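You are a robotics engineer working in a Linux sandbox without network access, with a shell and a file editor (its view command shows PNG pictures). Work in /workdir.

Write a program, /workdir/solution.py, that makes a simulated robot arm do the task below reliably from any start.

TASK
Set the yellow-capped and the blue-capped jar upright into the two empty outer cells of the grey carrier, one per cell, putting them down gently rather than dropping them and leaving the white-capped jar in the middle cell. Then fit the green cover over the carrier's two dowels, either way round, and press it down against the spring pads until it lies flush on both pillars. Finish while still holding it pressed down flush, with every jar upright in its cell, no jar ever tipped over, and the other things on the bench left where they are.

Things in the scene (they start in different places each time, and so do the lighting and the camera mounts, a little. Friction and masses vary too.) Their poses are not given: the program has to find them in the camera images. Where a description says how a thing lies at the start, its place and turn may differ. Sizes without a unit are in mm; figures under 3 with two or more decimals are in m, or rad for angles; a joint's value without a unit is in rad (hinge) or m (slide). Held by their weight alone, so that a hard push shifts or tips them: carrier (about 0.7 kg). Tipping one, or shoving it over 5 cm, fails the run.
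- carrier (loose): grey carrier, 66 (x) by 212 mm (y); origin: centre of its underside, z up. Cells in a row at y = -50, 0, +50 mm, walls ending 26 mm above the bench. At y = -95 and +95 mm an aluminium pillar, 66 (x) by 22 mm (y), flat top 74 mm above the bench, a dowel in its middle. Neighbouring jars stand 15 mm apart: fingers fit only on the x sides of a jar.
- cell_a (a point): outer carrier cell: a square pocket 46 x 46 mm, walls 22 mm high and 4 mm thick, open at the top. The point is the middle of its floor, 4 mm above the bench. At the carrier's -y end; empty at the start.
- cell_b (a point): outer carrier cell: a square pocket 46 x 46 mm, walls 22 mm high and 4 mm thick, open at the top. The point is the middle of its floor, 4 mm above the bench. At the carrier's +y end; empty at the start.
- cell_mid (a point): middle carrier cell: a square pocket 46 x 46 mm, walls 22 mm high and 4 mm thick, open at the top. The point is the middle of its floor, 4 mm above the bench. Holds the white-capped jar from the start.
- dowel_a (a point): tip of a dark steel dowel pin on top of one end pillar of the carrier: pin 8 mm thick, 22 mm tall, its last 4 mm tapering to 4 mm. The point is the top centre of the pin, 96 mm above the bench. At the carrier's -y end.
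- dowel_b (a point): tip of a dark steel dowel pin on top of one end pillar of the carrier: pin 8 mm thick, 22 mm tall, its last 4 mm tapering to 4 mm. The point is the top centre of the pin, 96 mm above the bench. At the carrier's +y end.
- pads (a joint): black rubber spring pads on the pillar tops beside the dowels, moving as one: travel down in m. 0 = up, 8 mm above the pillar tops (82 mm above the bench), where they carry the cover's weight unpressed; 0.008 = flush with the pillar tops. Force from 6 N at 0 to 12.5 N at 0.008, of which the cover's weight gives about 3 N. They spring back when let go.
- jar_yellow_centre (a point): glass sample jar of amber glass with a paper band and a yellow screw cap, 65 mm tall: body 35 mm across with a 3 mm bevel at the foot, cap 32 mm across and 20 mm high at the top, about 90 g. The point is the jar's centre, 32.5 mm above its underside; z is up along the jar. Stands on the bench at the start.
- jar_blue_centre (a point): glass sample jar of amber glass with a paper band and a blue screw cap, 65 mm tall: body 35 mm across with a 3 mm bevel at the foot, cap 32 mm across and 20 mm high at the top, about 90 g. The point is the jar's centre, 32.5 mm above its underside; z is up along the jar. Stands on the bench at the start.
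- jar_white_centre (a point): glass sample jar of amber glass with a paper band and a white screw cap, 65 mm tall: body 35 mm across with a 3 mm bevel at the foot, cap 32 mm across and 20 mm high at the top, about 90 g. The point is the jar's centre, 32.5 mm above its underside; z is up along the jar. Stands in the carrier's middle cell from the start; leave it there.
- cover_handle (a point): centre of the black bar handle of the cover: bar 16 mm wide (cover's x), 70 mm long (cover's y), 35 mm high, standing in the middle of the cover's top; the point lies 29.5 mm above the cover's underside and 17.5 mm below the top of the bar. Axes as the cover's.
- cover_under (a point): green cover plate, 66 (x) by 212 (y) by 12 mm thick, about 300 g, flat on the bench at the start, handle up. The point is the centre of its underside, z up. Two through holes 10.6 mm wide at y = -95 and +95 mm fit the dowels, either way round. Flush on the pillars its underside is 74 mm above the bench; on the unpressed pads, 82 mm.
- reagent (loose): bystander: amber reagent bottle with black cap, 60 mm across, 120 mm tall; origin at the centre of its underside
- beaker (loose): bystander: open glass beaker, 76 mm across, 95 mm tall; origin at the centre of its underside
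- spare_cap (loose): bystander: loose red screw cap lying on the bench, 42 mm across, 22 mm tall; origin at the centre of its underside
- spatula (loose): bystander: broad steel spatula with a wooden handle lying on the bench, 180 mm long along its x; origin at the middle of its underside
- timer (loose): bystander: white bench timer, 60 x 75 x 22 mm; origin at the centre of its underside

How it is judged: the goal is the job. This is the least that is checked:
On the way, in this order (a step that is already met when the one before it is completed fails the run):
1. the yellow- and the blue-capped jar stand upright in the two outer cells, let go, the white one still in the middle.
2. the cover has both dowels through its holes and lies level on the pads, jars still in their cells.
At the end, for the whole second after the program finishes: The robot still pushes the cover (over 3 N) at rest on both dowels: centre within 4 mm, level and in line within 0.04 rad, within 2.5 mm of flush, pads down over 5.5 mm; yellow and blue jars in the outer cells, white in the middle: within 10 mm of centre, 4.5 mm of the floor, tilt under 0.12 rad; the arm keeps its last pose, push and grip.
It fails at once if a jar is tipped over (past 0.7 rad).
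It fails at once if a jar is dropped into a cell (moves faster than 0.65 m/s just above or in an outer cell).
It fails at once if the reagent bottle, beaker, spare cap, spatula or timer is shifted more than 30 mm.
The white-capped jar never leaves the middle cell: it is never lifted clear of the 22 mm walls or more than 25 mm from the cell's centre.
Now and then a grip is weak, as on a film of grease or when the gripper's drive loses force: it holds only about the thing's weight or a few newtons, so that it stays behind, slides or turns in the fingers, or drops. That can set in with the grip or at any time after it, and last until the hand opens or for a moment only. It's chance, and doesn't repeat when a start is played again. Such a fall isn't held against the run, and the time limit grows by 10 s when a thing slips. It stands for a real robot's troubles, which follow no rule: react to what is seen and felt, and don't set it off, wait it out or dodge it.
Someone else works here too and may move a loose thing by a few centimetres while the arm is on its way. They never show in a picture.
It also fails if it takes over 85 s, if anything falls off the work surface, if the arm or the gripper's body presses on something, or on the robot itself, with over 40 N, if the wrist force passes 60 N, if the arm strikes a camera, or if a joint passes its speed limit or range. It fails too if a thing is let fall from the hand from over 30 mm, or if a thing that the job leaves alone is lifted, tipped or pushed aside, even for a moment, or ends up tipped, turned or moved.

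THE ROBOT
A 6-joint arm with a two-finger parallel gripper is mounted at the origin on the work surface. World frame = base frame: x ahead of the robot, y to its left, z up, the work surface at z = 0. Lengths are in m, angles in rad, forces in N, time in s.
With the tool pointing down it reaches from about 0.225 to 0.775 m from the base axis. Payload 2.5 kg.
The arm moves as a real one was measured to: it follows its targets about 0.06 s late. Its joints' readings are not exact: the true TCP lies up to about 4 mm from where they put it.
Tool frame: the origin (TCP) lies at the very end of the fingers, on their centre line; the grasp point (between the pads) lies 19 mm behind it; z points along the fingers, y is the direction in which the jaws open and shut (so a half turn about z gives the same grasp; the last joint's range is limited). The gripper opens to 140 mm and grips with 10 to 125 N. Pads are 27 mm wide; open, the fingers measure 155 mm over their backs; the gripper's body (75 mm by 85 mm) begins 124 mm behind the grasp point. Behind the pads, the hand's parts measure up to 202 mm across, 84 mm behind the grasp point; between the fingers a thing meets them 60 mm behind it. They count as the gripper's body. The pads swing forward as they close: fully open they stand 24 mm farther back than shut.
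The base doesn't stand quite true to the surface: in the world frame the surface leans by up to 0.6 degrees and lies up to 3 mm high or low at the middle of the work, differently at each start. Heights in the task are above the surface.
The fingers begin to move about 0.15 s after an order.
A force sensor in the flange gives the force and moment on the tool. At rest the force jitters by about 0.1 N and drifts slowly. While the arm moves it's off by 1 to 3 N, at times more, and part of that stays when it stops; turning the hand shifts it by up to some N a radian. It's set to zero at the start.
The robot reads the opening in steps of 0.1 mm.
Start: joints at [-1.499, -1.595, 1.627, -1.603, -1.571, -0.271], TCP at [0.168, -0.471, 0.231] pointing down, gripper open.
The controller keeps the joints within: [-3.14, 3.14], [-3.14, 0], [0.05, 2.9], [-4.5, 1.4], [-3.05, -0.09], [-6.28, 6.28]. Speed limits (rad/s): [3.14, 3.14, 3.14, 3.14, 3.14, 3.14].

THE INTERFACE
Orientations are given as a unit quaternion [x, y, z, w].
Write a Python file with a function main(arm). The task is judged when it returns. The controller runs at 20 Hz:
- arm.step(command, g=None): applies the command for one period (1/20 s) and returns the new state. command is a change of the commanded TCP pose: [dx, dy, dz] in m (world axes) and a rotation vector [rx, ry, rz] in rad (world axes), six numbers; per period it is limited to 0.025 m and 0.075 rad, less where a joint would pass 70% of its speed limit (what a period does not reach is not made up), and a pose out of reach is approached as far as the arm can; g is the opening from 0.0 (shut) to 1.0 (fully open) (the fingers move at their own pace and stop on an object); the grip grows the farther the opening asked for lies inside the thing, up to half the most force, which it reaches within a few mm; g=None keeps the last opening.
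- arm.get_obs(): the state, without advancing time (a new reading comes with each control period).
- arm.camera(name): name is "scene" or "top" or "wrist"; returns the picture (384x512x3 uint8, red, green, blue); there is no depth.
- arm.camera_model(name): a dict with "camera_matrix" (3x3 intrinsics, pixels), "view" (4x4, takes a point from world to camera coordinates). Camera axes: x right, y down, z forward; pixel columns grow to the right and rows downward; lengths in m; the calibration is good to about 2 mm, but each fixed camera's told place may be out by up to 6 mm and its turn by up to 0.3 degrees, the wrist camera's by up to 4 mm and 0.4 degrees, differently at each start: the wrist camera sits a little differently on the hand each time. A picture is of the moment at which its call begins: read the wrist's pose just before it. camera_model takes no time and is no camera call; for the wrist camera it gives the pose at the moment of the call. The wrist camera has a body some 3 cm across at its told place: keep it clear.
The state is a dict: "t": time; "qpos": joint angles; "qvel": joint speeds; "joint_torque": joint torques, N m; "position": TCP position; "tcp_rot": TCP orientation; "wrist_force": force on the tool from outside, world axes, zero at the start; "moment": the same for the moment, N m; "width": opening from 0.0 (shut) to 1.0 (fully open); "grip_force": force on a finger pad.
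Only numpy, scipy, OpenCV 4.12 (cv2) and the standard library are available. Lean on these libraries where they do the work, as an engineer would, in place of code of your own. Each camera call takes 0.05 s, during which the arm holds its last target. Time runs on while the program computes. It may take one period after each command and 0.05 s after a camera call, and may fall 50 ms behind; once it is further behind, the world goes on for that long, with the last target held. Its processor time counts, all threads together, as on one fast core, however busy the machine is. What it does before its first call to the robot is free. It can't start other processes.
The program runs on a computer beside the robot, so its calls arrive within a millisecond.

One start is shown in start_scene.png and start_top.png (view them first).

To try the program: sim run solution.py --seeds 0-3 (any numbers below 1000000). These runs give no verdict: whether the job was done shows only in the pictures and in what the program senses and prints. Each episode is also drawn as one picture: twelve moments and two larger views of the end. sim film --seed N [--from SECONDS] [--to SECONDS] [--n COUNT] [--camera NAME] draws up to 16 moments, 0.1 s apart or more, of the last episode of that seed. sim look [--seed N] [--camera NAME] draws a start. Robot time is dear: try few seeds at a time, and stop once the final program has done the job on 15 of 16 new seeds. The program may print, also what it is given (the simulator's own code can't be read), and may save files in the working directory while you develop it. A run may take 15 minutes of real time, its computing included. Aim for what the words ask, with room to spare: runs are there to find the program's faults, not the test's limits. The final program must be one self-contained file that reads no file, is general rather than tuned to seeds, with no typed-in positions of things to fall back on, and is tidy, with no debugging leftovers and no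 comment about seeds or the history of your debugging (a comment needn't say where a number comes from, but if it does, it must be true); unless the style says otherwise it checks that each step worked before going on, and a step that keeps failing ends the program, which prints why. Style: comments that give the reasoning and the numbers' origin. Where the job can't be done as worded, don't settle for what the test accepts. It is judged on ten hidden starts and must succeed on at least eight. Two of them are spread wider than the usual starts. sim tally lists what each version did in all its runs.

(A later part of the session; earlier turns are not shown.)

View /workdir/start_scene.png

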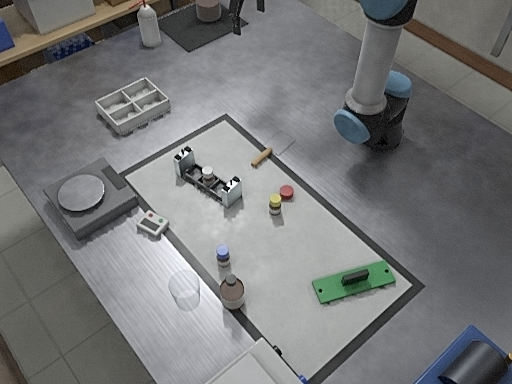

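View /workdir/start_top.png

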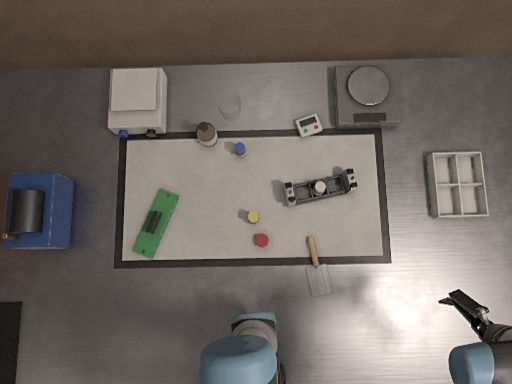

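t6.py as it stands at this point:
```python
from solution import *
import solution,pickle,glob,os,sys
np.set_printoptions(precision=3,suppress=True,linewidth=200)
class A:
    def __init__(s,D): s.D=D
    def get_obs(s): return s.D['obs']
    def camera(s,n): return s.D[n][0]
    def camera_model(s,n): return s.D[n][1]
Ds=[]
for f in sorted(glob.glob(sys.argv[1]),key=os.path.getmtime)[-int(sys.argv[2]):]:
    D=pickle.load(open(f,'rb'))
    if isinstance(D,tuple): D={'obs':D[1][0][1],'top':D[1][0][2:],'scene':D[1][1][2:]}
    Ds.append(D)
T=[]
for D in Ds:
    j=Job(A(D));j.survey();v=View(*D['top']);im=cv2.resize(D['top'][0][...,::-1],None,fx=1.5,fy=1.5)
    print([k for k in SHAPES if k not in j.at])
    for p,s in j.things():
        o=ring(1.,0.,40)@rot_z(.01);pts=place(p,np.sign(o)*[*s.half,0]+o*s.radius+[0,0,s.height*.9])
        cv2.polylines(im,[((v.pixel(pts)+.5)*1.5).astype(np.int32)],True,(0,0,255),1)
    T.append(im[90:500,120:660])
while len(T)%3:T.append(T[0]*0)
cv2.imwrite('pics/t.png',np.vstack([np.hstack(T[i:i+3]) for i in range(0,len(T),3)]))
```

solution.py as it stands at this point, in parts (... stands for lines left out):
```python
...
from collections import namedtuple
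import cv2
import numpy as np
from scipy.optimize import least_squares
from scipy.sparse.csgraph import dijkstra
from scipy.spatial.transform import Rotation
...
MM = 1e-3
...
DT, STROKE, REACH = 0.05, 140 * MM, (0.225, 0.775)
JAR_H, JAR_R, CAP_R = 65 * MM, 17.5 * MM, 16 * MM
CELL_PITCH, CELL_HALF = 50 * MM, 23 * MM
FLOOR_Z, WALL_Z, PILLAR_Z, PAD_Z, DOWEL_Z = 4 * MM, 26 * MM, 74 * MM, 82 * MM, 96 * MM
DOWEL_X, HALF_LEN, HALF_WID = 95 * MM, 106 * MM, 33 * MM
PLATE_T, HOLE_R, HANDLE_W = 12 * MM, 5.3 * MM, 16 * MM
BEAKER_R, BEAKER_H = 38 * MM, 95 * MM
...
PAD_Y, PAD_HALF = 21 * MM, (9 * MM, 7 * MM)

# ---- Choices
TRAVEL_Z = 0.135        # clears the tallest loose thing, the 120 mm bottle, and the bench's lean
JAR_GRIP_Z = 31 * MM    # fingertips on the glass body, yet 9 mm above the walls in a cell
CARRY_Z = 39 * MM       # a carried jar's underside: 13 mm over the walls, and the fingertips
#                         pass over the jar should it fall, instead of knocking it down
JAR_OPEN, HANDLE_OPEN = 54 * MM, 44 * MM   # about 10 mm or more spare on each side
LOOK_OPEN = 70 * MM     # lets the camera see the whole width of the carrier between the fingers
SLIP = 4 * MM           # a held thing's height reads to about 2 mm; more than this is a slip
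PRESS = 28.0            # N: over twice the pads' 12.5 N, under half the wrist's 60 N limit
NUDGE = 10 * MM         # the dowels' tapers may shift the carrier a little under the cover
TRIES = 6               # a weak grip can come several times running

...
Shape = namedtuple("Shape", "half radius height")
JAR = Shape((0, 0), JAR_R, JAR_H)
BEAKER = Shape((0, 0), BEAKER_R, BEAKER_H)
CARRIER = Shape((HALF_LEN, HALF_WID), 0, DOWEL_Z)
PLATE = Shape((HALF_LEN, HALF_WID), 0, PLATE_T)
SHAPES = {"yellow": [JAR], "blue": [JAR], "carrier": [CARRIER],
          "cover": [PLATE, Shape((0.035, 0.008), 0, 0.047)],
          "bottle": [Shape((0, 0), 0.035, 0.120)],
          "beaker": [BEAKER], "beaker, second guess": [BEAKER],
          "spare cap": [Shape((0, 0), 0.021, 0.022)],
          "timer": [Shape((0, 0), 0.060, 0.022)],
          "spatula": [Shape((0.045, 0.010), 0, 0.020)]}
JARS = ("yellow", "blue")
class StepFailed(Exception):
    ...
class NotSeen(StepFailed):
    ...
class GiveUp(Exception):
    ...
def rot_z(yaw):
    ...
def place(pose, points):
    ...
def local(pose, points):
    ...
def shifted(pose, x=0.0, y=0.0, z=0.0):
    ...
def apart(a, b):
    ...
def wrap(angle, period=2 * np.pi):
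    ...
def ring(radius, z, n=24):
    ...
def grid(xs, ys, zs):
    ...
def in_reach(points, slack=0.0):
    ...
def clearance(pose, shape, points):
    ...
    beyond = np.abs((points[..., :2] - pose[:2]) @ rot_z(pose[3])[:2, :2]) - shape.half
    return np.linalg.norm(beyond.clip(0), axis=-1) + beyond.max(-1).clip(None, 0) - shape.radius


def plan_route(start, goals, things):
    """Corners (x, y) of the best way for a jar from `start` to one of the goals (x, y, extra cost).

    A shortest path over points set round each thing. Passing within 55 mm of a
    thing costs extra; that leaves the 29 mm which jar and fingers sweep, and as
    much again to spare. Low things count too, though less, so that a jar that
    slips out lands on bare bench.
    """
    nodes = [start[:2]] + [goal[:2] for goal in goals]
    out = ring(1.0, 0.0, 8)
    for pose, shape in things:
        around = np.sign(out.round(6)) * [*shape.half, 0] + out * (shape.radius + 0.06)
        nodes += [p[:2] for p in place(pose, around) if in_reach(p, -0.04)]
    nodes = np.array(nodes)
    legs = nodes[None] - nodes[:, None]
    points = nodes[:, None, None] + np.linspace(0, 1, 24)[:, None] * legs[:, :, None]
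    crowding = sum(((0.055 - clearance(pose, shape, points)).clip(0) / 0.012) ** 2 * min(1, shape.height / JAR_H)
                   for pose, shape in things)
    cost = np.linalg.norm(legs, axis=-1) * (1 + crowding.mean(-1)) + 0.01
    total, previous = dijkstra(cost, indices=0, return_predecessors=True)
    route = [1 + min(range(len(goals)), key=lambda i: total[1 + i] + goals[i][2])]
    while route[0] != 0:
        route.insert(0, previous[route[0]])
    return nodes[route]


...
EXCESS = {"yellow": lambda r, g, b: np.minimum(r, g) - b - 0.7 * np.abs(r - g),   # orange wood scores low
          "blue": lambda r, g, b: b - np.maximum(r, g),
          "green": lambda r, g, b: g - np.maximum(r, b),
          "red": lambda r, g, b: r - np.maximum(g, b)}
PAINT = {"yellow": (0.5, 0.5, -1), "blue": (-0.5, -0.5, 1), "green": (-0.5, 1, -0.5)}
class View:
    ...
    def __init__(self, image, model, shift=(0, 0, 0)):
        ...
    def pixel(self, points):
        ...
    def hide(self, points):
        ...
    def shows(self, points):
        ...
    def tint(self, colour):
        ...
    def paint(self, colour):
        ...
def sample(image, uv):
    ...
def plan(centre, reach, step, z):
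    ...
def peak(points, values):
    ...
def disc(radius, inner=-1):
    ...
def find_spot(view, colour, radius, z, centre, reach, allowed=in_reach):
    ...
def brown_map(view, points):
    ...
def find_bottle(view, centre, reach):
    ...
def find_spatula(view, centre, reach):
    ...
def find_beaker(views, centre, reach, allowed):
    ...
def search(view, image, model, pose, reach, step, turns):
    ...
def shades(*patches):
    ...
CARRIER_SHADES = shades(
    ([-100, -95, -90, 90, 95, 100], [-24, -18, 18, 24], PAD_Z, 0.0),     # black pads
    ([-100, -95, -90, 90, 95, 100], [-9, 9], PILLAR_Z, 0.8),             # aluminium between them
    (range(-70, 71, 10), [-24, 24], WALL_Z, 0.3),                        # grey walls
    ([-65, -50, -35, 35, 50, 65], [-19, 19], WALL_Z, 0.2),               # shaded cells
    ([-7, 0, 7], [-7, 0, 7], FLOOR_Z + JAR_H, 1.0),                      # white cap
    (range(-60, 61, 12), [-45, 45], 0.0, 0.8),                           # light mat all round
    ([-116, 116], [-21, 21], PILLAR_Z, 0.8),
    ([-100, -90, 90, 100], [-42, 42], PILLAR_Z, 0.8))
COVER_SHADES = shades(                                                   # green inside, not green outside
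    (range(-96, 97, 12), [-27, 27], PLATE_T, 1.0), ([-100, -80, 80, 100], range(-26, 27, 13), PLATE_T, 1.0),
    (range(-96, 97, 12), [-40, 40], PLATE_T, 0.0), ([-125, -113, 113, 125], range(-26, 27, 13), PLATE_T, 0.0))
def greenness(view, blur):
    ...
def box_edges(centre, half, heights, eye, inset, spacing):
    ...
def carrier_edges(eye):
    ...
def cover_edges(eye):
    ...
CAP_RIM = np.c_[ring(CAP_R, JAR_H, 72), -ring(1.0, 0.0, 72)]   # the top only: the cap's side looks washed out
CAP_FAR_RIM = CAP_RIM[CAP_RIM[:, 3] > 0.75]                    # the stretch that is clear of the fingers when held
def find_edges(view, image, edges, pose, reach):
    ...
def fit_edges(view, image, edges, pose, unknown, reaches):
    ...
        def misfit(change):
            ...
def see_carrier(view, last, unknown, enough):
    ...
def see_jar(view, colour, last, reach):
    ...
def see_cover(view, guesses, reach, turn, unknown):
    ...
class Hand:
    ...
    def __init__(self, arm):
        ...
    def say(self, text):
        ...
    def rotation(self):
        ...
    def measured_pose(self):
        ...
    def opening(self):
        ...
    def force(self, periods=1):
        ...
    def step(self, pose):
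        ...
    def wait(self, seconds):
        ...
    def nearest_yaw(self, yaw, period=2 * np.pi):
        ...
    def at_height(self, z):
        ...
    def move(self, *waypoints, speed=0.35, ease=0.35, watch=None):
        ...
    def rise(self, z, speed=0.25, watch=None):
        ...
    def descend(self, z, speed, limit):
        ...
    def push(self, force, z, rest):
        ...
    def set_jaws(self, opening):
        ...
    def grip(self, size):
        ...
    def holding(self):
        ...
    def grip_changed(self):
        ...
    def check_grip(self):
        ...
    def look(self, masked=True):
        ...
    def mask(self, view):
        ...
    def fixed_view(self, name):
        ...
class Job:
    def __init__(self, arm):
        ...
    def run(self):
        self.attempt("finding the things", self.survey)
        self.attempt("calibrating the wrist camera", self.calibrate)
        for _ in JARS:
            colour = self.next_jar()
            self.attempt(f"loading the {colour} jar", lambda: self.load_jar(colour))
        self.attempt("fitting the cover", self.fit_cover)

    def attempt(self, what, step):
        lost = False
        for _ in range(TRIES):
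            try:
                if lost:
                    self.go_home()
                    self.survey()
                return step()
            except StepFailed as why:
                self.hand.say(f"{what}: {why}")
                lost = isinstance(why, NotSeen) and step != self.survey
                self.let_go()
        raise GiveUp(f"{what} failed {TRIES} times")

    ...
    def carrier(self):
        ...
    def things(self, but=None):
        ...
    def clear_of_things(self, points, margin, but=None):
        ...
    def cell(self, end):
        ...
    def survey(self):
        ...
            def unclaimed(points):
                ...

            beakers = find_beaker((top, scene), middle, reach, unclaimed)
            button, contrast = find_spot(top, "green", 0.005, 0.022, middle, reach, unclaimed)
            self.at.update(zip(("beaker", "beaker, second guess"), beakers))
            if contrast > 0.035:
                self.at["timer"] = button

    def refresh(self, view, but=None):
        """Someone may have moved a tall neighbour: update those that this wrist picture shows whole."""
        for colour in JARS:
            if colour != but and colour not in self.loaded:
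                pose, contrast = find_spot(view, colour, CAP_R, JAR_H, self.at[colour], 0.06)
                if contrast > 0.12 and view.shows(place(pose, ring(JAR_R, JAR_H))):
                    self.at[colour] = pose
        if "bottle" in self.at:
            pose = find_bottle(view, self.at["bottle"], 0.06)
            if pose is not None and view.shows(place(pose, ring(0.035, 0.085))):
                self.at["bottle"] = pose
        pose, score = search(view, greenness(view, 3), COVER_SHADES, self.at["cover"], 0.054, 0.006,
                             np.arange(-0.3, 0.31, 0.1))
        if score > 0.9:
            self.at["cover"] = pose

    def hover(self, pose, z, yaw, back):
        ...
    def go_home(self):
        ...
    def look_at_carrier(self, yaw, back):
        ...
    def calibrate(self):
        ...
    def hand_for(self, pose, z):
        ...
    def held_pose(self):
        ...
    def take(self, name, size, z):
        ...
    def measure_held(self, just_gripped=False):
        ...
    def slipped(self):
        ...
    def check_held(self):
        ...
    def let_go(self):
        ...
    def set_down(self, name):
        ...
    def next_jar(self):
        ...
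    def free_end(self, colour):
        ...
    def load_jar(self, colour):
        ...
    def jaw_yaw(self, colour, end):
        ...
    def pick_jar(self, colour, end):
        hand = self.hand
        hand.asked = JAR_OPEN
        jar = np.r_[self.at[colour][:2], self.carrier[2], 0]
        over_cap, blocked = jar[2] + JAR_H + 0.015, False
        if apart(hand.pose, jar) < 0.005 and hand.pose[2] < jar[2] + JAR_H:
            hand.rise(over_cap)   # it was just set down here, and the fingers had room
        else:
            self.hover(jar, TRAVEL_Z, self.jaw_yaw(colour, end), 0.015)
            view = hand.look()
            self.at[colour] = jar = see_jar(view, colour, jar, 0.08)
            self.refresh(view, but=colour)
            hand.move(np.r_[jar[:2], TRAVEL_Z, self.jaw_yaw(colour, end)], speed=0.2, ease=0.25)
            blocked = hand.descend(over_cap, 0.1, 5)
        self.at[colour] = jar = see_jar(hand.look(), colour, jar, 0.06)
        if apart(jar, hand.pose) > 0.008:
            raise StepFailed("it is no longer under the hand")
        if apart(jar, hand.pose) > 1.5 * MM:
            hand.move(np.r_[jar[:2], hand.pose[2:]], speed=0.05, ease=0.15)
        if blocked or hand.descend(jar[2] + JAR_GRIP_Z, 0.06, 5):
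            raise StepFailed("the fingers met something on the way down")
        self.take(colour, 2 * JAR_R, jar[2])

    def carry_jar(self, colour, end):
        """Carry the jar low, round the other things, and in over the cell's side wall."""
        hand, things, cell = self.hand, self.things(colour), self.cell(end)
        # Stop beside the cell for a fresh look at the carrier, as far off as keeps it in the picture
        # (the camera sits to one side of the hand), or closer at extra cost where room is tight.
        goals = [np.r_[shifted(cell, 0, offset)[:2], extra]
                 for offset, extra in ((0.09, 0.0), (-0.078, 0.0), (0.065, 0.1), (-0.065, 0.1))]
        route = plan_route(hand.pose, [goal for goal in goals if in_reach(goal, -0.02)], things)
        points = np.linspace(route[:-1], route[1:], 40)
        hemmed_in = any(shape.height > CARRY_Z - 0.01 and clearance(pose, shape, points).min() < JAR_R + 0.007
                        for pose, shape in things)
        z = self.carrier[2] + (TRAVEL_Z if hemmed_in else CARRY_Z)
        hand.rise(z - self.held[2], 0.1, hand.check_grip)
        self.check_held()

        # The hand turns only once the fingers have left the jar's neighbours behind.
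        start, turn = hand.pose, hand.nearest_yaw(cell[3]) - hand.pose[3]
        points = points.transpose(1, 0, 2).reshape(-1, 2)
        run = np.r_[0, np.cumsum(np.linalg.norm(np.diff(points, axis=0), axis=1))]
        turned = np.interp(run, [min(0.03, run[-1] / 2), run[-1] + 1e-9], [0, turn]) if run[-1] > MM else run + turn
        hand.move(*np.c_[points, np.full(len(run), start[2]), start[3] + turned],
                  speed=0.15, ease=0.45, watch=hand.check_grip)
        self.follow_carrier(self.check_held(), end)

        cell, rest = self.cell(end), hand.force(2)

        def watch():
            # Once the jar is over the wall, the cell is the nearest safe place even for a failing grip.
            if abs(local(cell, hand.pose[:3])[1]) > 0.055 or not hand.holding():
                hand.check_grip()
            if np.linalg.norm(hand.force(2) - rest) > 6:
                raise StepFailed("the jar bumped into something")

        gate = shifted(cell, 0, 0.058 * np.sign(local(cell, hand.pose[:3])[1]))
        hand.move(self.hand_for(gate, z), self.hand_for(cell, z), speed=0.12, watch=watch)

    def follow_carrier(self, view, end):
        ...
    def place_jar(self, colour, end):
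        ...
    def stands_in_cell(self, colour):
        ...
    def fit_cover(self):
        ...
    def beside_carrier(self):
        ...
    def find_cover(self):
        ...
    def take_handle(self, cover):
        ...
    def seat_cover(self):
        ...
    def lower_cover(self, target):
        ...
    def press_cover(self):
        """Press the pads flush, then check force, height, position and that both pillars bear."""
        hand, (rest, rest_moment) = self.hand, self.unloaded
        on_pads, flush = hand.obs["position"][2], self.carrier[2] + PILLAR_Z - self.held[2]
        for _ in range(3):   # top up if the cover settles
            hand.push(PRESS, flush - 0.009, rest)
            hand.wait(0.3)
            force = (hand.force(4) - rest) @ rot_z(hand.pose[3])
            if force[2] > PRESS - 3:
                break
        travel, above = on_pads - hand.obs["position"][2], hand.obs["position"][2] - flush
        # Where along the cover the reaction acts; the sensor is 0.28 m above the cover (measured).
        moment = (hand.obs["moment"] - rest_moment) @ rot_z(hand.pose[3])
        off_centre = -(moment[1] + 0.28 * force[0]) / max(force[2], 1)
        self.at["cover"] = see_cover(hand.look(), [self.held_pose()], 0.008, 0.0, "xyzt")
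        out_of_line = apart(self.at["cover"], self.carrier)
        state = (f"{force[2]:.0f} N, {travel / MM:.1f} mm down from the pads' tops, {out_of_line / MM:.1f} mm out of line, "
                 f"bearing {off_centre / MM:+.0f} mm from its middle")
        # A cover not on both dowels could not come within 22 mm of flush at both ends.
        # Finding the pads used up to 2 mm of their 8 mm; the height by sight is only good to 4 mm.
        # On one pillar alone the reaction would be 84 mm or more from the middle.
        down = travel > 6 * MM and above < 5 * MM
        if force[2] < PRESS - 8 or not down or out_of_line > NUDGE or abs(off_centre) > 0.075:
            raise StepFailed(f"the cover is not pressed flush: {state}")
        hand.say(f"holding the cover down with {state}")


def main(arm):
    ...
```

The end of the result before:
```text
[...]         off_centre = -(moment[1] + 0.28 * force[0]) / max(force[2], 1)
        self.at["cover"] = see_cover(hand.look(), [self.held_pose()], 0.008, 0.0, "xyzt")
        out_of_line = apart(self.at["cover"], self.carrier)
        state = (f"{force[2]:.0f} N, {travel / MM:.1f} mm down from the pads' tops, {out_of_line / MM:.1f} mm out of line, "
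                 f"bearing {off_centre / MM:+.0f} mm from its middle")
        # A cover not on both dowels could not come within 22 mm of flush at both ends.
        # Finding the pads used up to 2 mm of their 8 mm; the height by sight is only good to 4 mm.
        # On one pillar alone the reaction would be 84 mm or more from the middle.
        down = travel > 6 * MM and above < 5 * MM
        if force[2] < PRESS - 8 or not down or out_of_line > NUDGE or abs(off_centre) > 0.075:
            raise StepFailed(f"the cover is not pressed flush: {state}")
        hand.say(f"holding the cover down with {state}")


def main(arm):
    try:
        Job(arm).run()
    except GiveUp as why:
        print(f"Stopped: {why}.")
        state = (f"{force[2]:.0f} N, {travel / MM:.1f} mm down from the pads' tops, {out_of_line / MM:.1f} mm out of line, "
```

```bash
cd /workdir; python3 - <<'E'
s=open('solution.py').read()
def rep(a,b):
    global s
    assert s.count(a)==1,(a,s.count(a)); s=s.replace(a,b)
rep("54 * MM, 44 * MM   # about 10 mm or more spare on each side","54 * MM, 36 * MM   # about 10 mm spare on each side; wider needs more room")
rep('''Passing within 55 mm of a
    thing costs extra; that leaves the 29 mm which jar and fingers sweep, and as
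    much again to spare. Low things count too, though less, so that a jar that
    slips out lands on bare bench.''','''Passing within 70 mm of a
    thing costs extra: jar and fingers sweep 29 mm, and the thing may be moved a
    few centimetres meanwhile. Low things count too, though less, so that a jar
    that slips out lands on bare bench.''')
rep("(shape.radius + 0.06)","(shape.radius + 0.07)")
rep("((0.055 - clearance(pose, shape, points)).clip(0) / 0.012) ** 2 *","((0.07 - clearance(pose, shape, points)).clip(0) / 0.02) ** 3 *")
rep('''    def refresh(self, view, but=None):''','''    def track_other_jar(self, colour):
        """Follow the waiting jar in the fixed cameras; the arm seldom hides it from both."""
        for other in set(JARS) - {colour} - set(self.loaded):
            pose, contrast = max((find_spot(self.hand.fixed_view(name), other, CAP_R, 0.06, self.at[other], 0.05)
                                  for name in ("top", "scene")), key=lambda found: found[1])
            if contrast > 0.1 and apart(pose, self.at[other]) > 0.015:   # less is within these cameras' error
                self.at[other] = pose

    def refresh(self, view, but=None):''')
rep('''            self.refresh(view, but=colour)
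''','''            self.track_other_jar(colour)
            self.refresh(view, but=colour)
''')
rep('''        hand, things, cell = self.hand, self.things(colour)''','''        self.track_other_jar(colour)
        hand, things, cell = self.hand, self.things(colour)''')
rep('''        state = (f"{force[2]:.0f} N, {travel / MM:.1f} mm down from the pads' tops, {out_of_line / MM:.1f} mm out of line, "
                 f"bearing''','''        state = (f"{force[2]:.0f} N, {travel / MM:.1f} mm down from the pads' tops, "
                 f"{out_of_line / MM:.1f} mm out of line, bearing''')
rep("        # A cover not on both dowels could not come within 22 mm of flush at both ends.\n","        # A cover that missed a dowel would stand 22 mm above flush at that end.\n")
rep('''    def attempt(self, what, step):
''','''    def attempt(self, what, step):
        """Try a step; after a failure free the hand, and map the bench afresh if something went missing."""
''')
open('solution.py','w').write(s)
E
cat > t12.py <<'E'
exec(open('t6.py').read().split('T=[]')[0])
T=[]
for D in Ds:
    j=Job(A(D));j.survey();v=View(*D['top']);im=cv2.resize(D['top'][0][...,::-1],None,fx=1.5,fy=1.5)
    print([(c,round(apart(r[0],j.at[c])*1e3),round(r[1],2)) for c in JARS for r in [find_spot(View(*D['scene']),c,CAP_R,.06,j.at[c],.05)]],end=' ')
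    for _ in JARS:
        c=j.next_jar();e=j.free_end(c);cell=j.cell(e);th=j.things(c)
        goals=[np.r_[shifted(cell,0,o)[:2],x] for o,x in((.09,0),(-.078,0),(.065,.1),(-.065,.1))]
        r=plan_route(j.at[c],[g for g in goals if in_reach(g,-.02)],th);P=np.linspace(r[:-1],r[1:],40)
        print(round(min(clearance(p,s,P).min() for p,s in th if s.height>.03)*1e3),end=' ')
        r=np.vstack([r,cell[:2]]);cv2.polylines(im,[((v.pixel(np.c_[r,np.full(len(r),.04)])+.5)*1.5).astype(np.int32)],False,(255,0,0) if c=='blue' else (0,160,255),2)
        j.loaded[c]=e;j.at[c]=cell
    print();T.append(im[110:460,140:640])
while len(T)%4:T.append(T[0]*0)
cv2.imwrite('pics/t.png',np.vstack([np.hstack(T[i:i+4]) for i in range(0,len(T),4)]))
E
python3 t12.py 'd/r_*.pkl' 20
```

View /workdir/pics/t.png

```text
[('yellow', 18, 0.23), ('blue', 13, 0.3)] 45 45 
[('yellow', 67, 0.0), ('blue', 12, 0.12)] 32 57 
[('yellow', 10, 0.24), ('blue', 7, 0.25)] 45 25 
[('yellow', 11, 0.18), ('blue', 7, 0.31)] 45 55 
[('yellow', 15, 0.2), ('blue', 12, 0.29)] 57 56 
[('yellow', 7, 0.19), ('blue', 7, 0.25)] 56 45 
[('yellow', 7, 0.18), ('blue', 6, 0.32)] 57 45 
[('yellow', 12, 0.18), ('blue', 4, 0.25)] 53 56 
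[('yellow', 2, 0.13), ('blue', 4, 0.17)] 45 57 
[('yellow', 7, 0.19), ('blue', 4, 0.27)] 56 56 
[('yellow', 12, 0.17), ('blue', 12, 0.26)] 37 57 
[('yellow', 4, 0.17), ('blue', 8, 0.31)] 53 45 
[('yellow', 8, 0.2), ('blue', 2, 0.31)] 45 48 
[('yellow', 20, 0.28), ('blue', 15, 0.29)] 45 57 
[('yellow', 12, 0.24), ('blue', 10, 0.31)] 45 56 
[('yellow', 11, 0.23), ('blue', 7, 0.32)] 53 56 
[('yellow', 11, 0.18), ('blue', 8, 0.32)] 53 55 
[('yellow', 11, 0.22), ('blue', 12, 0.3)] 45 45
```

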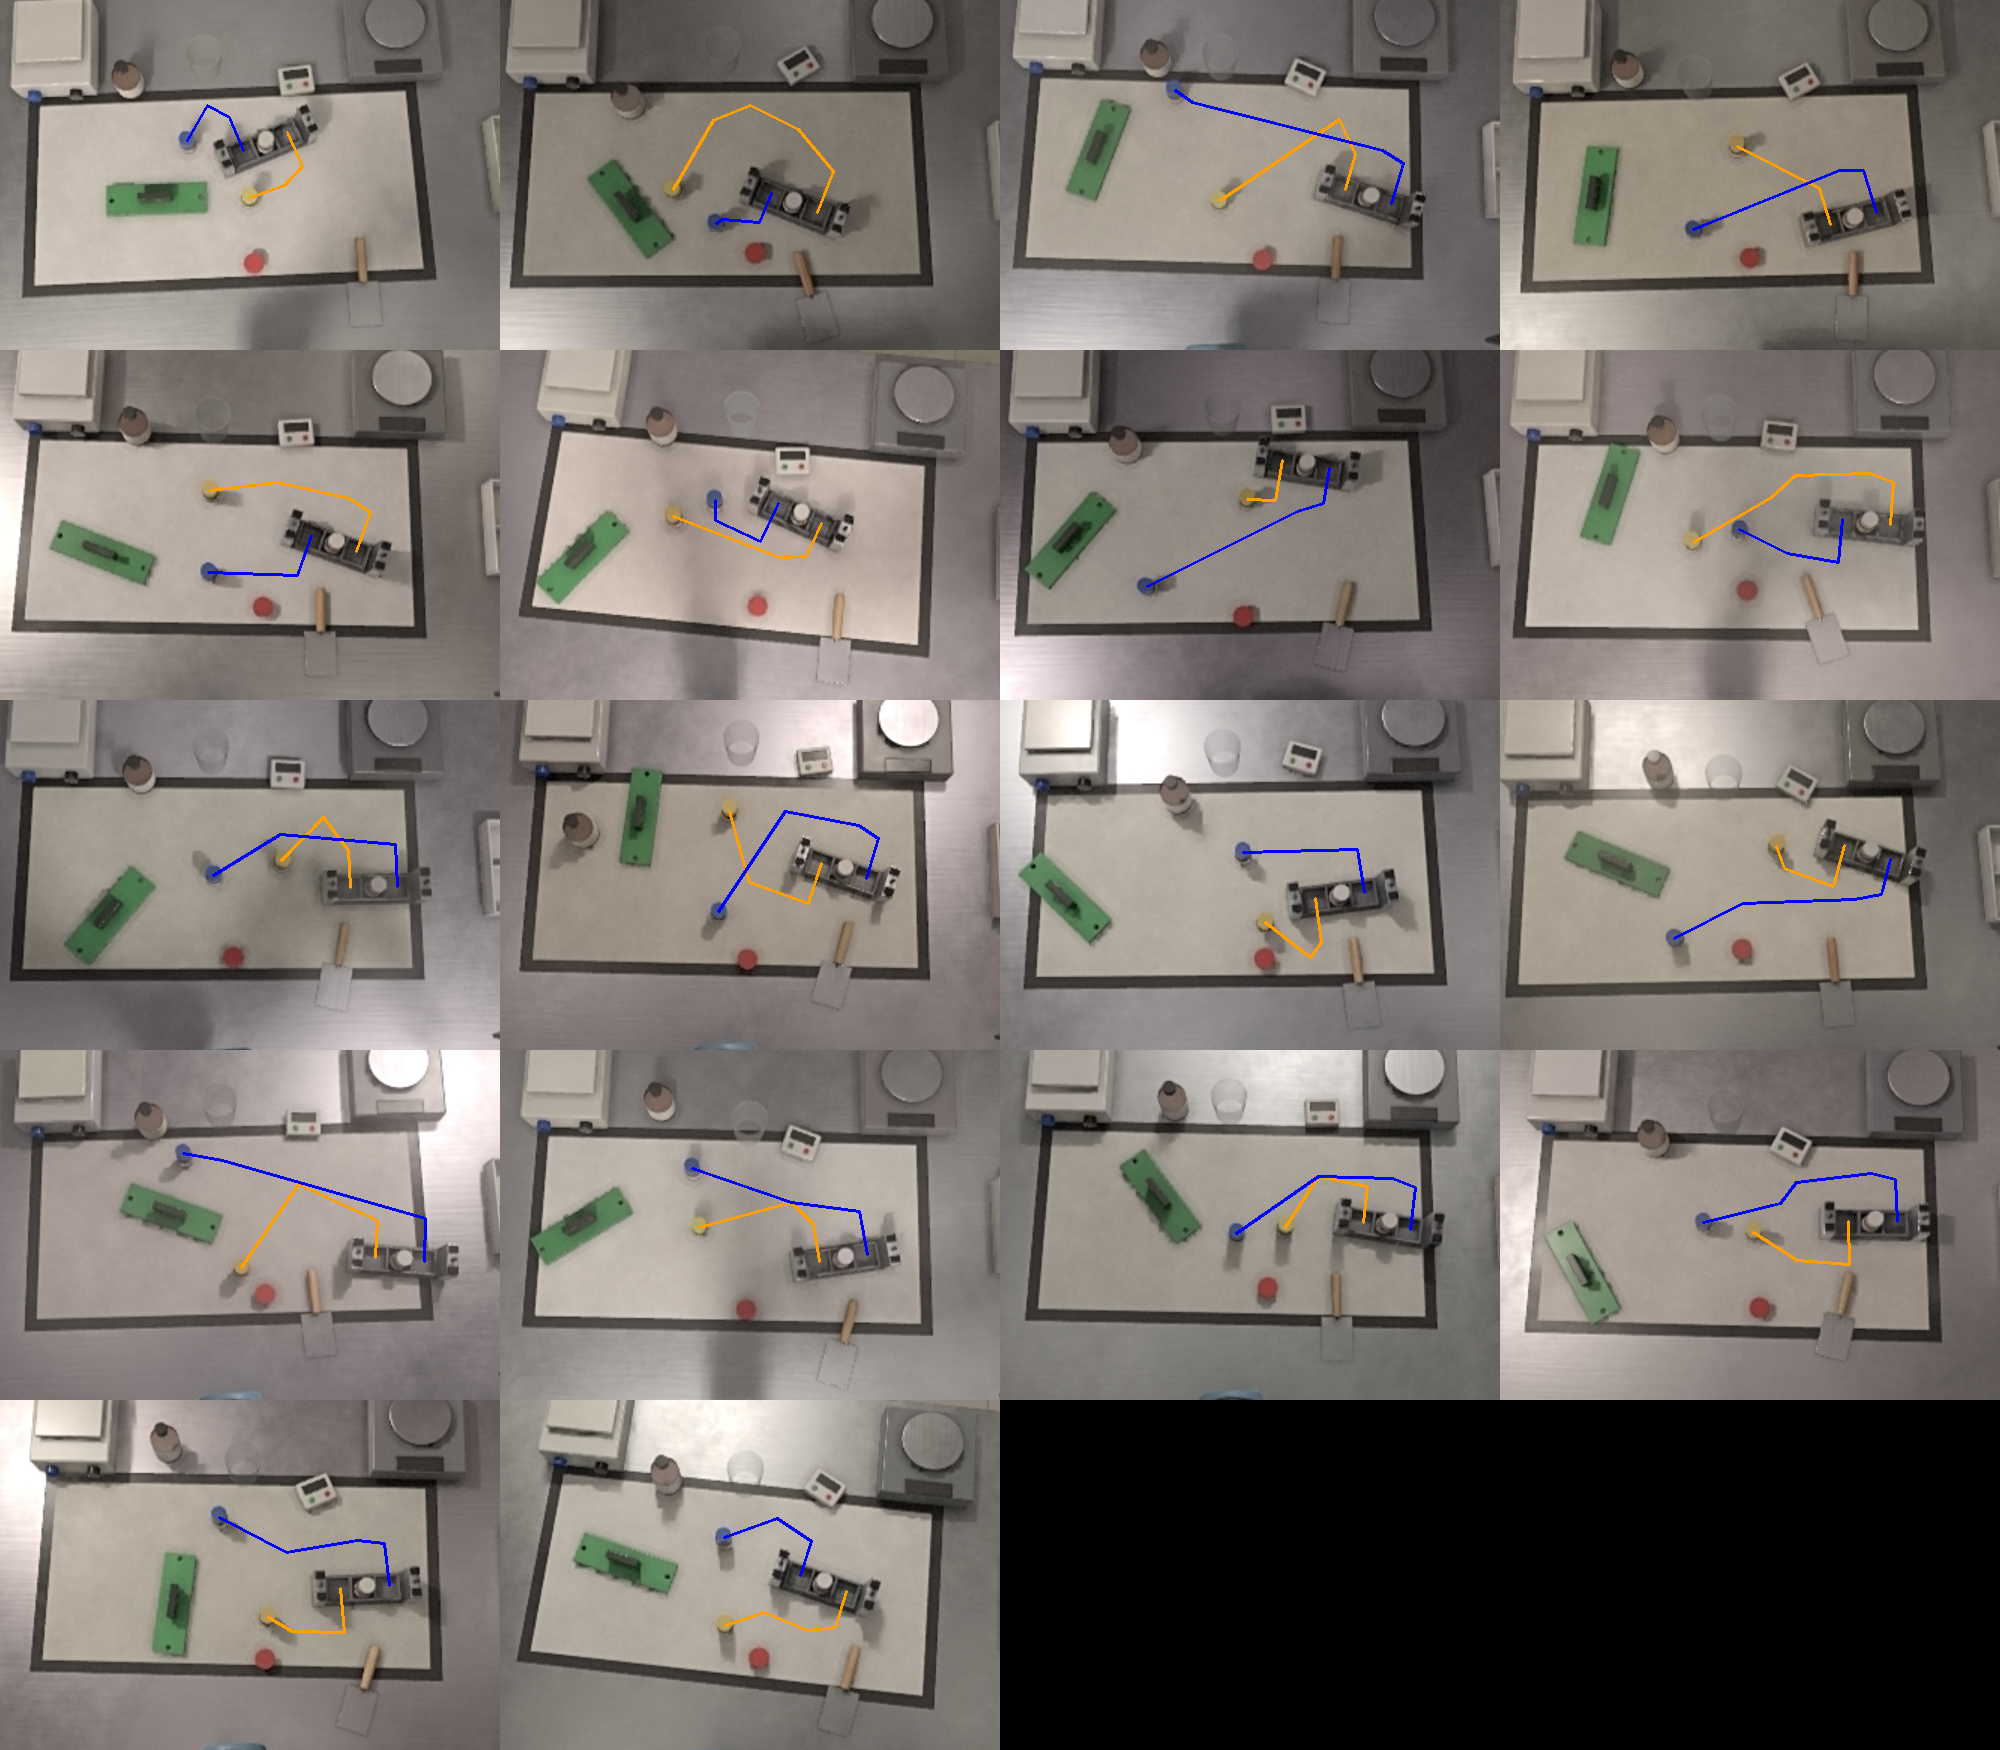

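```bash
cd /workdir; python3 - <<'E'
s=open('solution.py').read()
a=s.index("            pose, contrast = max((find_spot(self.hand.fixed");b=s.index("\n    def refresh")
s=s[:a]+'''            for name, error in (("top", 0.012), ("scene", 0.02)):   # the slanting view places a cap less well
                pose, contrast = find_spot(self.hand.fixed_view(name), other, CAP_R, 0.06, self.at[other], 0.05)
                if contrast > 0.1:
                    if apart(pose, self.at[other]) > error:
                        self.at[other] = pose
                    break
'''+s[b:]
open('solution.py','w').write(s)
E
sim run solution.py --seeds 100-107
```

```text
seed 100: ran (51.23 s, 0.83 s of it while the program computed)
  peaks (forces smoothed over 0.04 s; joint_speed as a share of its limit): {'wrist_N': 24.43, 'joint_speed': 0.58}
  printed:
    49.9 s: holding the cover down with 28 N, 8.1 mm down from the pads' tops, 0.4 mm out of line, bearing -14 mm from its middle
seed 101: ran (45.98 s, 0.78 s of it while the program computed)
  peaks (forces smoothed over 0.04 s; joint_speed as a share of its limit): {'wrist_N': 25.55, 'joint_speed': 0.47}
  printed:
    44.6 s: holding the cover down with 28 N, 8.5 mm down from the pads' tops, 0.6 mm out of line, bearing +24 mm from its middle
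seed 102: ran (46.98 s, 0.83 s of it while the program computed)
  peaks (forces smoothed over 0.04 s; joint_speed as a share of its limit): {'wrist_N': 26.65, 'joint_speed': 0.48}; upsets: ['jar_yellow was moved 26 mm at 11.9 s']
  printed:
    45.6 s: holding the cover down with 28 N, 7.7 mm down from the pads' tops, 0.5 mm out of line, bearing +2 mm from its middle
seed 103: ran (51.14 s, 0.84 s of it while the program computed)
  peaks (forces smoothed over 0.04 s; joint_speed as a share of its limit): {'wrist_N': 27.24, 'joint_speed': 0.57}; upsets: ['jar_yellow was moved 18 mm at 4.8 s']
  printed:
    22.9 s: the grip is weak; opening and gripping again
    49.8 s: holding the cover down with 29 N, 7.9 mm down from the pads' tops, 0.6 mm out of line, bearing +27 mm from its middle
seed 104: ran (50.34 s, 0.79 s of it while the program computed)
  peaks (forces smoothed over 0.04 s; joint_speed as a share of its limit): {'wrist_N': 26.46, 'joint_speed': 0.52}
  printed:
    49.0 s: holding the cover down with 29 N, 7.8 mm down from the pads' tops, 0.6 mm out of line, bearing -2 mm from its middle
seed 105: ran (44.16 s, 0.76 s of it while the program computed)
  peaks (forces smoothed over 0.04 s; joint_speed as a share of its limit): {'wrist_N': 27.56, 'joint_speed': 0.61}; upsets: ['jar_yellow was moved 29 mm at 2.3 s']
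  printed:
    42.8 s: holding the cover down with 29 N, 7.6 mm down from the pads' tops, 0.2 mm out of line, bearing -16 mm from its middle
seed 106: ran (45.59 s, 0.84 s of it while the program computed)
  peaks (forces smoothed over 0.04 s; joint_speed as a share of its limit): {'wrist_N': 25.05, 'joint_speed': 0.58}
  printed:
    44.2 s: holding the cover down with 28 N, 8.3 mm down from the pads' tops, 0.4 mm out of line, bearing +26 mm from its middle
seed 107: ran (47.3 s, 0.85 s of it while the program computed)
  peaks (forces smoothed over 0.04 s; joint_speed as a share of its limit): {'wrist_N': 26.85, 'joint_speed': 0.52}
  printed:
    46.0 s: holding the cover down with 28 N, 8.2 mm down from the pads' tops, 0.3 mm out of line, bearing +9 mm from its middle
seed 100 drawn, picture: /workdir/pics/film_46_100.png
seed 101 drawn, picture: /workdir/pics/film_46_101.png
seed 102 drawn, picture: /workdir/pics/film_46_102.png
seed 103 drawn, picture: /workdir/pics/film_46_103.png
seed 104 drawn, picture: /workdir/pics/film_46_104.png
seed 105 drawn, picture: /workdir/pics/film_46_105.png
seed 106 drawn, picture: /workdir/pics/film_46_106.png
seed 107 drawn, picture: /workdir/pics/film_46_107.png
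8 run
```

```bash
cd /workdir; sim run solution.py --seeds 108-115
```

View /workdir/pics/film_46_102.png

```text
seed 108: ran (47.62 s, 0.77 s of it while the program computed)
  peaks (forces smoothed over 0.04 s; joint_speed as a share of its limit): {'wrist_N': 25.43, 'joint_speed': 0.54}; upsets: ['jar_yellow was moved 27 mm at 4.9 s']
  printed:
    46.3 s: holding the cover down with 28 N, 8.4 mm down from the pads' tops, 0.2 mm out of line, bearing +28 mm from its middle
seed 109: ran (46.86 s, 0.86 s of it while the program computed)
  peaks (forces smoothed over 0.04 s; joint_speed as a share of its limit): {'wrist_N': 26.14, 'joint_speed': 0.5}
  printed:
    45.5 s: holding the cover down with 28 N, 7.9 mm down from the pads' tops, 0.4 mm out of line, bearing +9 mm from its middle
seed 110: ran (47.01 s, 0.81 s of it while the program computed)
  peaks (forces smoothed over 0.04 s; joint_speed as a share of its limit): {'wrist_N': 24.93, 'joint_speed': 0.49}
  printed:
    45.7 s: holding the cover down with 28 N, 8.3 mm down from the pads' tops, 0.9 mm out of line, bearing -3 mm from its middle
seed 111: ran (48.33 s, 0.88 s of it while the program computed)
  peaks (forces smoothed over 0.04 s; joint_speed as a share of its limit): {'wrist_N': 26.31, 'joint_speed': 0.49}
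  printed:
    47.0 s: holding the cover down with 28 N, 8.0 mm down from the pads' tops, 0.4 mm out of line, bearing +3 mm from its middle
seed 112: ran (56.57 s, 0.82 s of it while the program computed)
  peaks (forces smoothed over 0.04 s; joint_speed as a share of its limit): {'wrist_N': 26.66, 'joint_speed': 0.56}
  printed:
    10.6 s: loading the blue jar: the grip gave way
    55.2 s: holding the cover down with 29 N, 7.7 mm down from the pads' tops, 0.4 mm out of line, bearing +6 mm from its middle
seed 113: ran (48.78 s, 0.83 s of it while the program computed)
  peaks (forces smoothed over 0.04 s; joint_speed as a share of its limit): {'wrist_N': 26.08, 'joint_speed': 0.53}
  printed:
    47.4 s: holding the cover down with 29 N, 8.0 mm down from the pads' tops, 0.4 mm out of line, bearing +4 mm from its middle
seed 114: ran (49.18 s, 0.82 s of it while the program computed)
  peaks (forces smoothed over 0.04 s; joint_speed as a share of its limit): {'wrist_N': 26.04, 'joint_speed': 0.61}
  printed:
    23.0 s: the grip is weak; opening and gripping again
    47.8 s: holding the cover down with 29 N, 7.9 mm down from the pads' tops, 0.6 mm out of line, bearing +20 mm from its middle
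seed 115: ran (46.78 s, 0.78 s of it while the program computed)
  peaks (forces smoothed over 0.04 s; joint_speed as a share of its limit): {'wrist_N': 24.74, 'joint_speed': 0.46}
  printed:
    45.4 s: holding the cover down with 28 N, 8.0 mm down from the pads' tops, 0.4 mm out of line, bearing +7 mm from its middle
seed 108 drawn, picture: /workdir/pics/film_54_108.png
seed 109 drawn, picture: /workdir/pics/film_54_109.png
seed 110 drawn, picture: /workdir/pics/film_54_110.png
seed 111 drawn, picture: /workdir/pics/film_54_111.png
seed 112 drawn, picture: /workdir/pics/film_54_112.png
seed 113 drawn, picture: /workdir/pics/film_54_113.png
seed 114 drawn, picture: /workdir/pics/film_54_114.png
seed 115 drawn, picture: /workdir/pics/film_54_115.png
8 run
```

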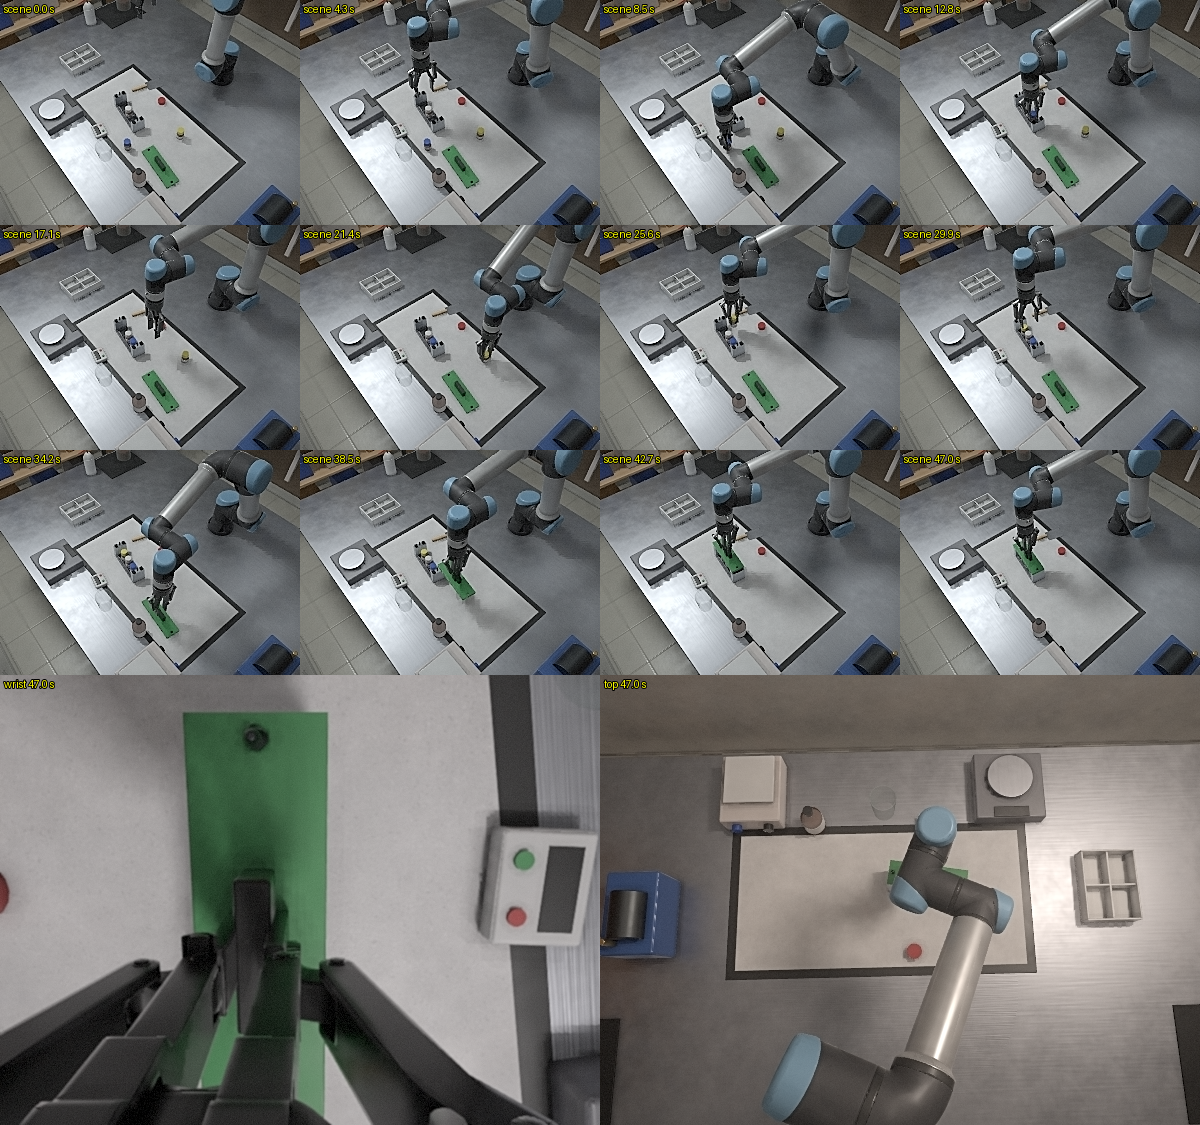

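```bash
cd /workdir; python3 -c "
import cv2,numpy as np,glob
T=[]
for s in range(100,116):
    im=cv2.imread(glob.glob(f'pics/film_*_{s}.png')[0])
    a=im[50:225,30:270];b=im[500:675,30:270];c=im[500:675,930:1170];w=cv2.resize(im[675:1125,100:420],(124,175))
    T.append(np.hstack([a,b,c,w]))
cv2.imwrite('pics/t.png',np.vstack([np.hstack(T[i:i+2]) for i in range(0,16,2)]))"; sim tally | tail -25; grep -n -i 'seed\|debug\|open(\|pickle' solution.py; wc -l solution.py
```

View /workdir/pics/t.png

```text
versions 1-2: 13 runs
version 3, probe2.py: 1 runs, on seeds 0; peak wrist force 1 N, highest fall 0 mm, largest shift of a thing to be left alone 0 mm
version 4, dev.py: 1 runs, on seeds 0; peak wrist force 9 N, highest fall 0 mm, largest shift of a thing to be left alone 0 mm
version 5, dev.py: 1 runs, on seeds 0; peak wrist force 6 N, highest fall 0 mm, largest shift of a thing to be left alone 0 mm
version 6, dev.py: 1 runs, on seeds 0; peak wrist force 9 N, highest fall 0 mm, largest shift of a thing to be left alone 0 mm
version 7, dev.py: 2 runs, on seeds 0-1; peak wrist force 25 N, highest fall 0 mm, largest shift of a thing to be left alone 0 mm
version 8, dev.py: 2 runs, on seeds 9-10; peak wrist force 27 N, highest fall 0 mm, largest shift of a thing to be left alone 0 mm
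version 9, dev.py: 6 runs, on seeds 2-7; peak wrist force 26 N, highest fall 0 mm, largest shift of a thing to be left alone 0 mm
version 10, dev.py: 8 runs, on seeds 20-27; peak wrist force 28 N, highest fall 0 mm, largest shift of a thing to be left alone 0 mm
version 11, dev_coverdrop.py: 1 runs, on seeds 24; peak wrist force 26 N, highest fall 105 mm, largest shift of a thing to be left alone 0 mm
version 12, dev_coverlate.py: 1 runs, on seeds 3; peak wrist force 28 N, highest fall 6 mm, largest shift of a thing to be left alone 0 mm
version 13, dev_jardrop.py: 1 runs, on seeds 7; peak wrist force 30 N, highest fall 22 mm, largest shift of a thing to be left alone 0 mm
version 14, solution.py as it stands: 16 runs, on seeds 100-115; peak wrist force 28 N, highest fall 0 mm, largest shift of a thing to be left alone 0 mm
1162 solution.py
```

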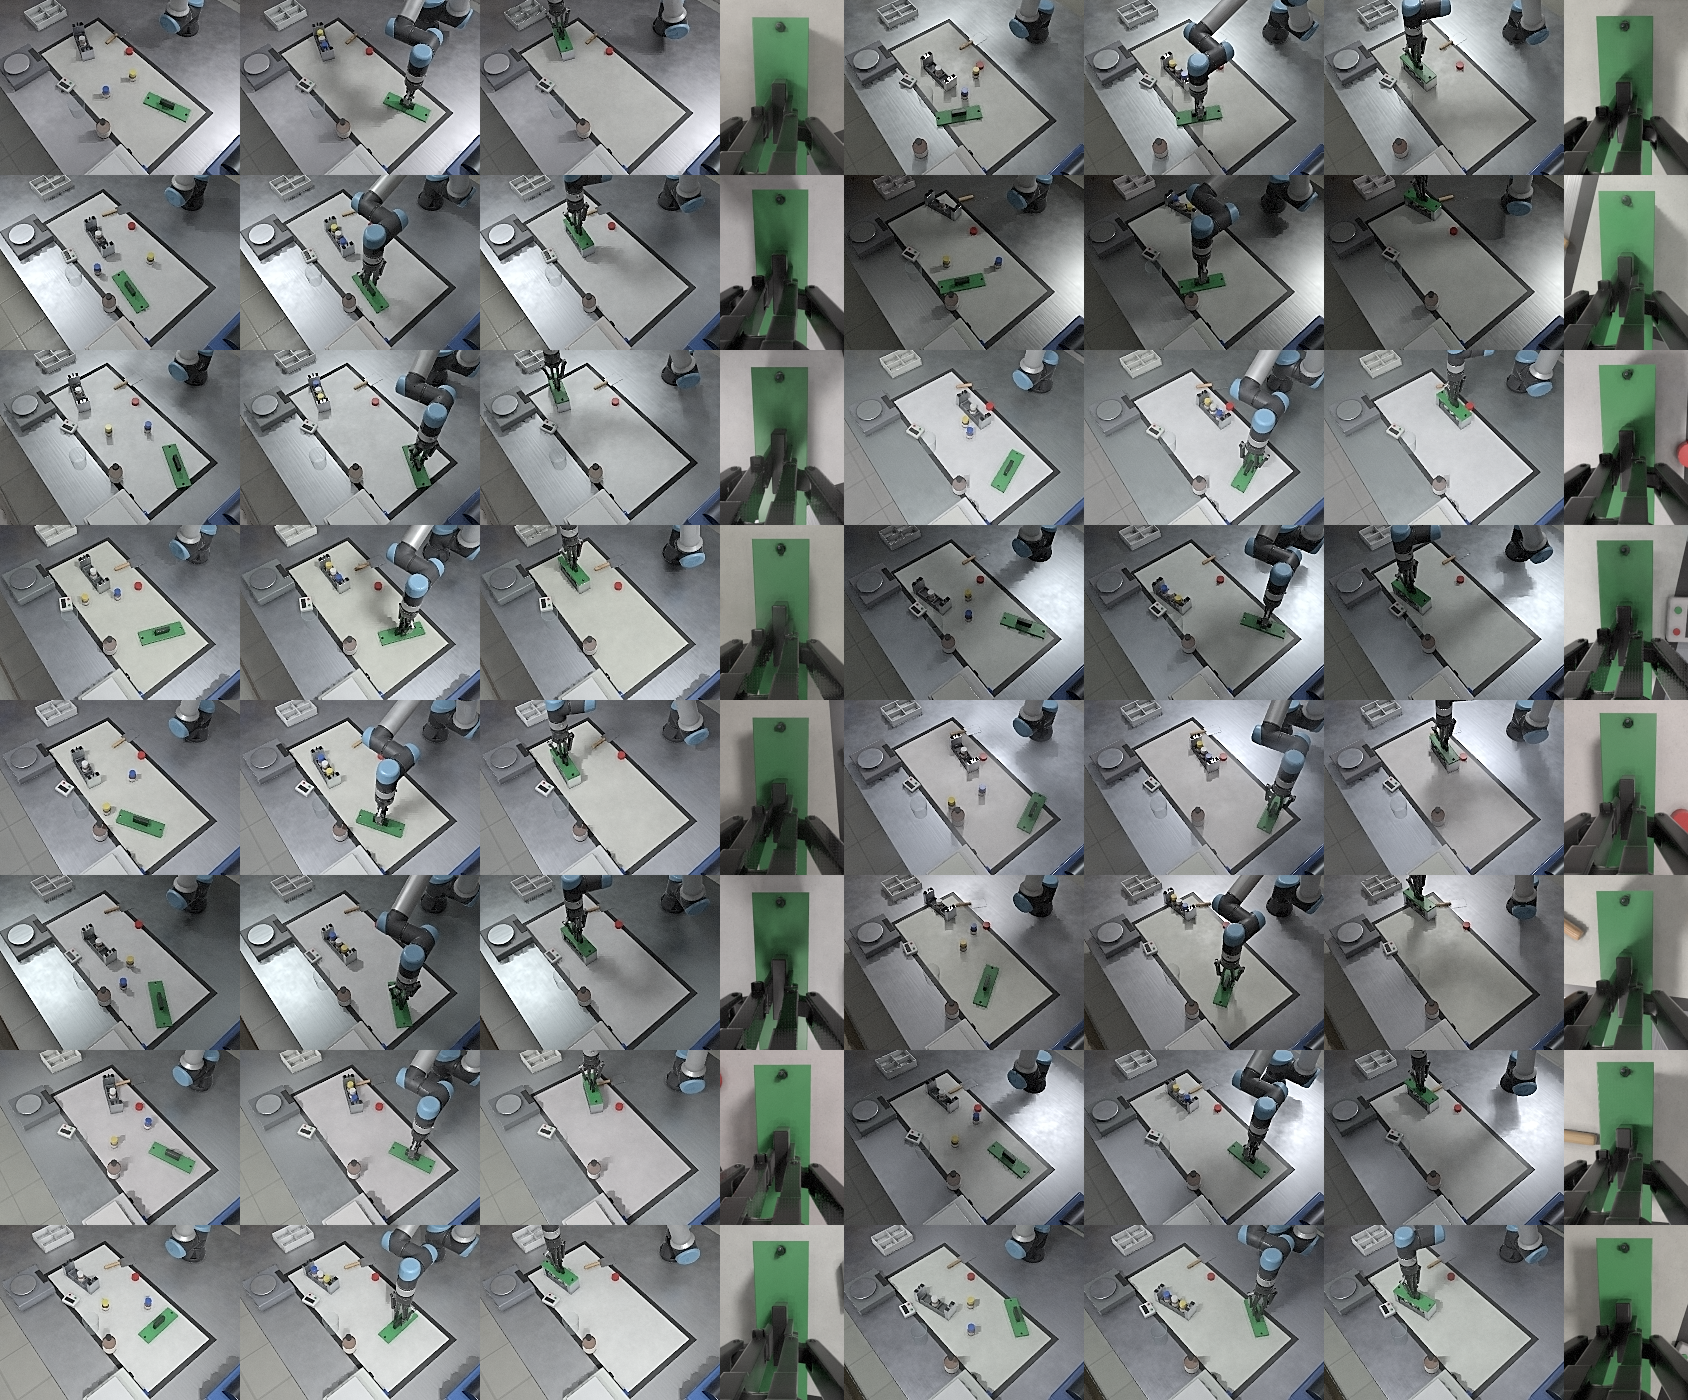

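```bash
cd /workdir; grep -oE '^\s*(def|class) \w+' solution.py | sort | uniq -d; grep -n '^import\|^from\|print(' solution.py; grep -c . solution.py; rm -f dev*.py t[0-9]*.py vis.py ctl.py inject.py rect.py probe*.py; ls
```

```text
    def __init__
14:from collections import namedtuple
16:import cv2
17:import numpy as np
18:from scipy.optimize import least_squares
19:from scipy.sparse.csgraph import dijkstra
20:from scipy.spatial.transform import Rotation
483:        print(f"{self.obs['t']:.1f} s: {text}")
1162:        print(f"Stopped: {why}.")
981
d
pics
show.py
solution.py
start_scene.png
start_top.png
wrapdev.py
```

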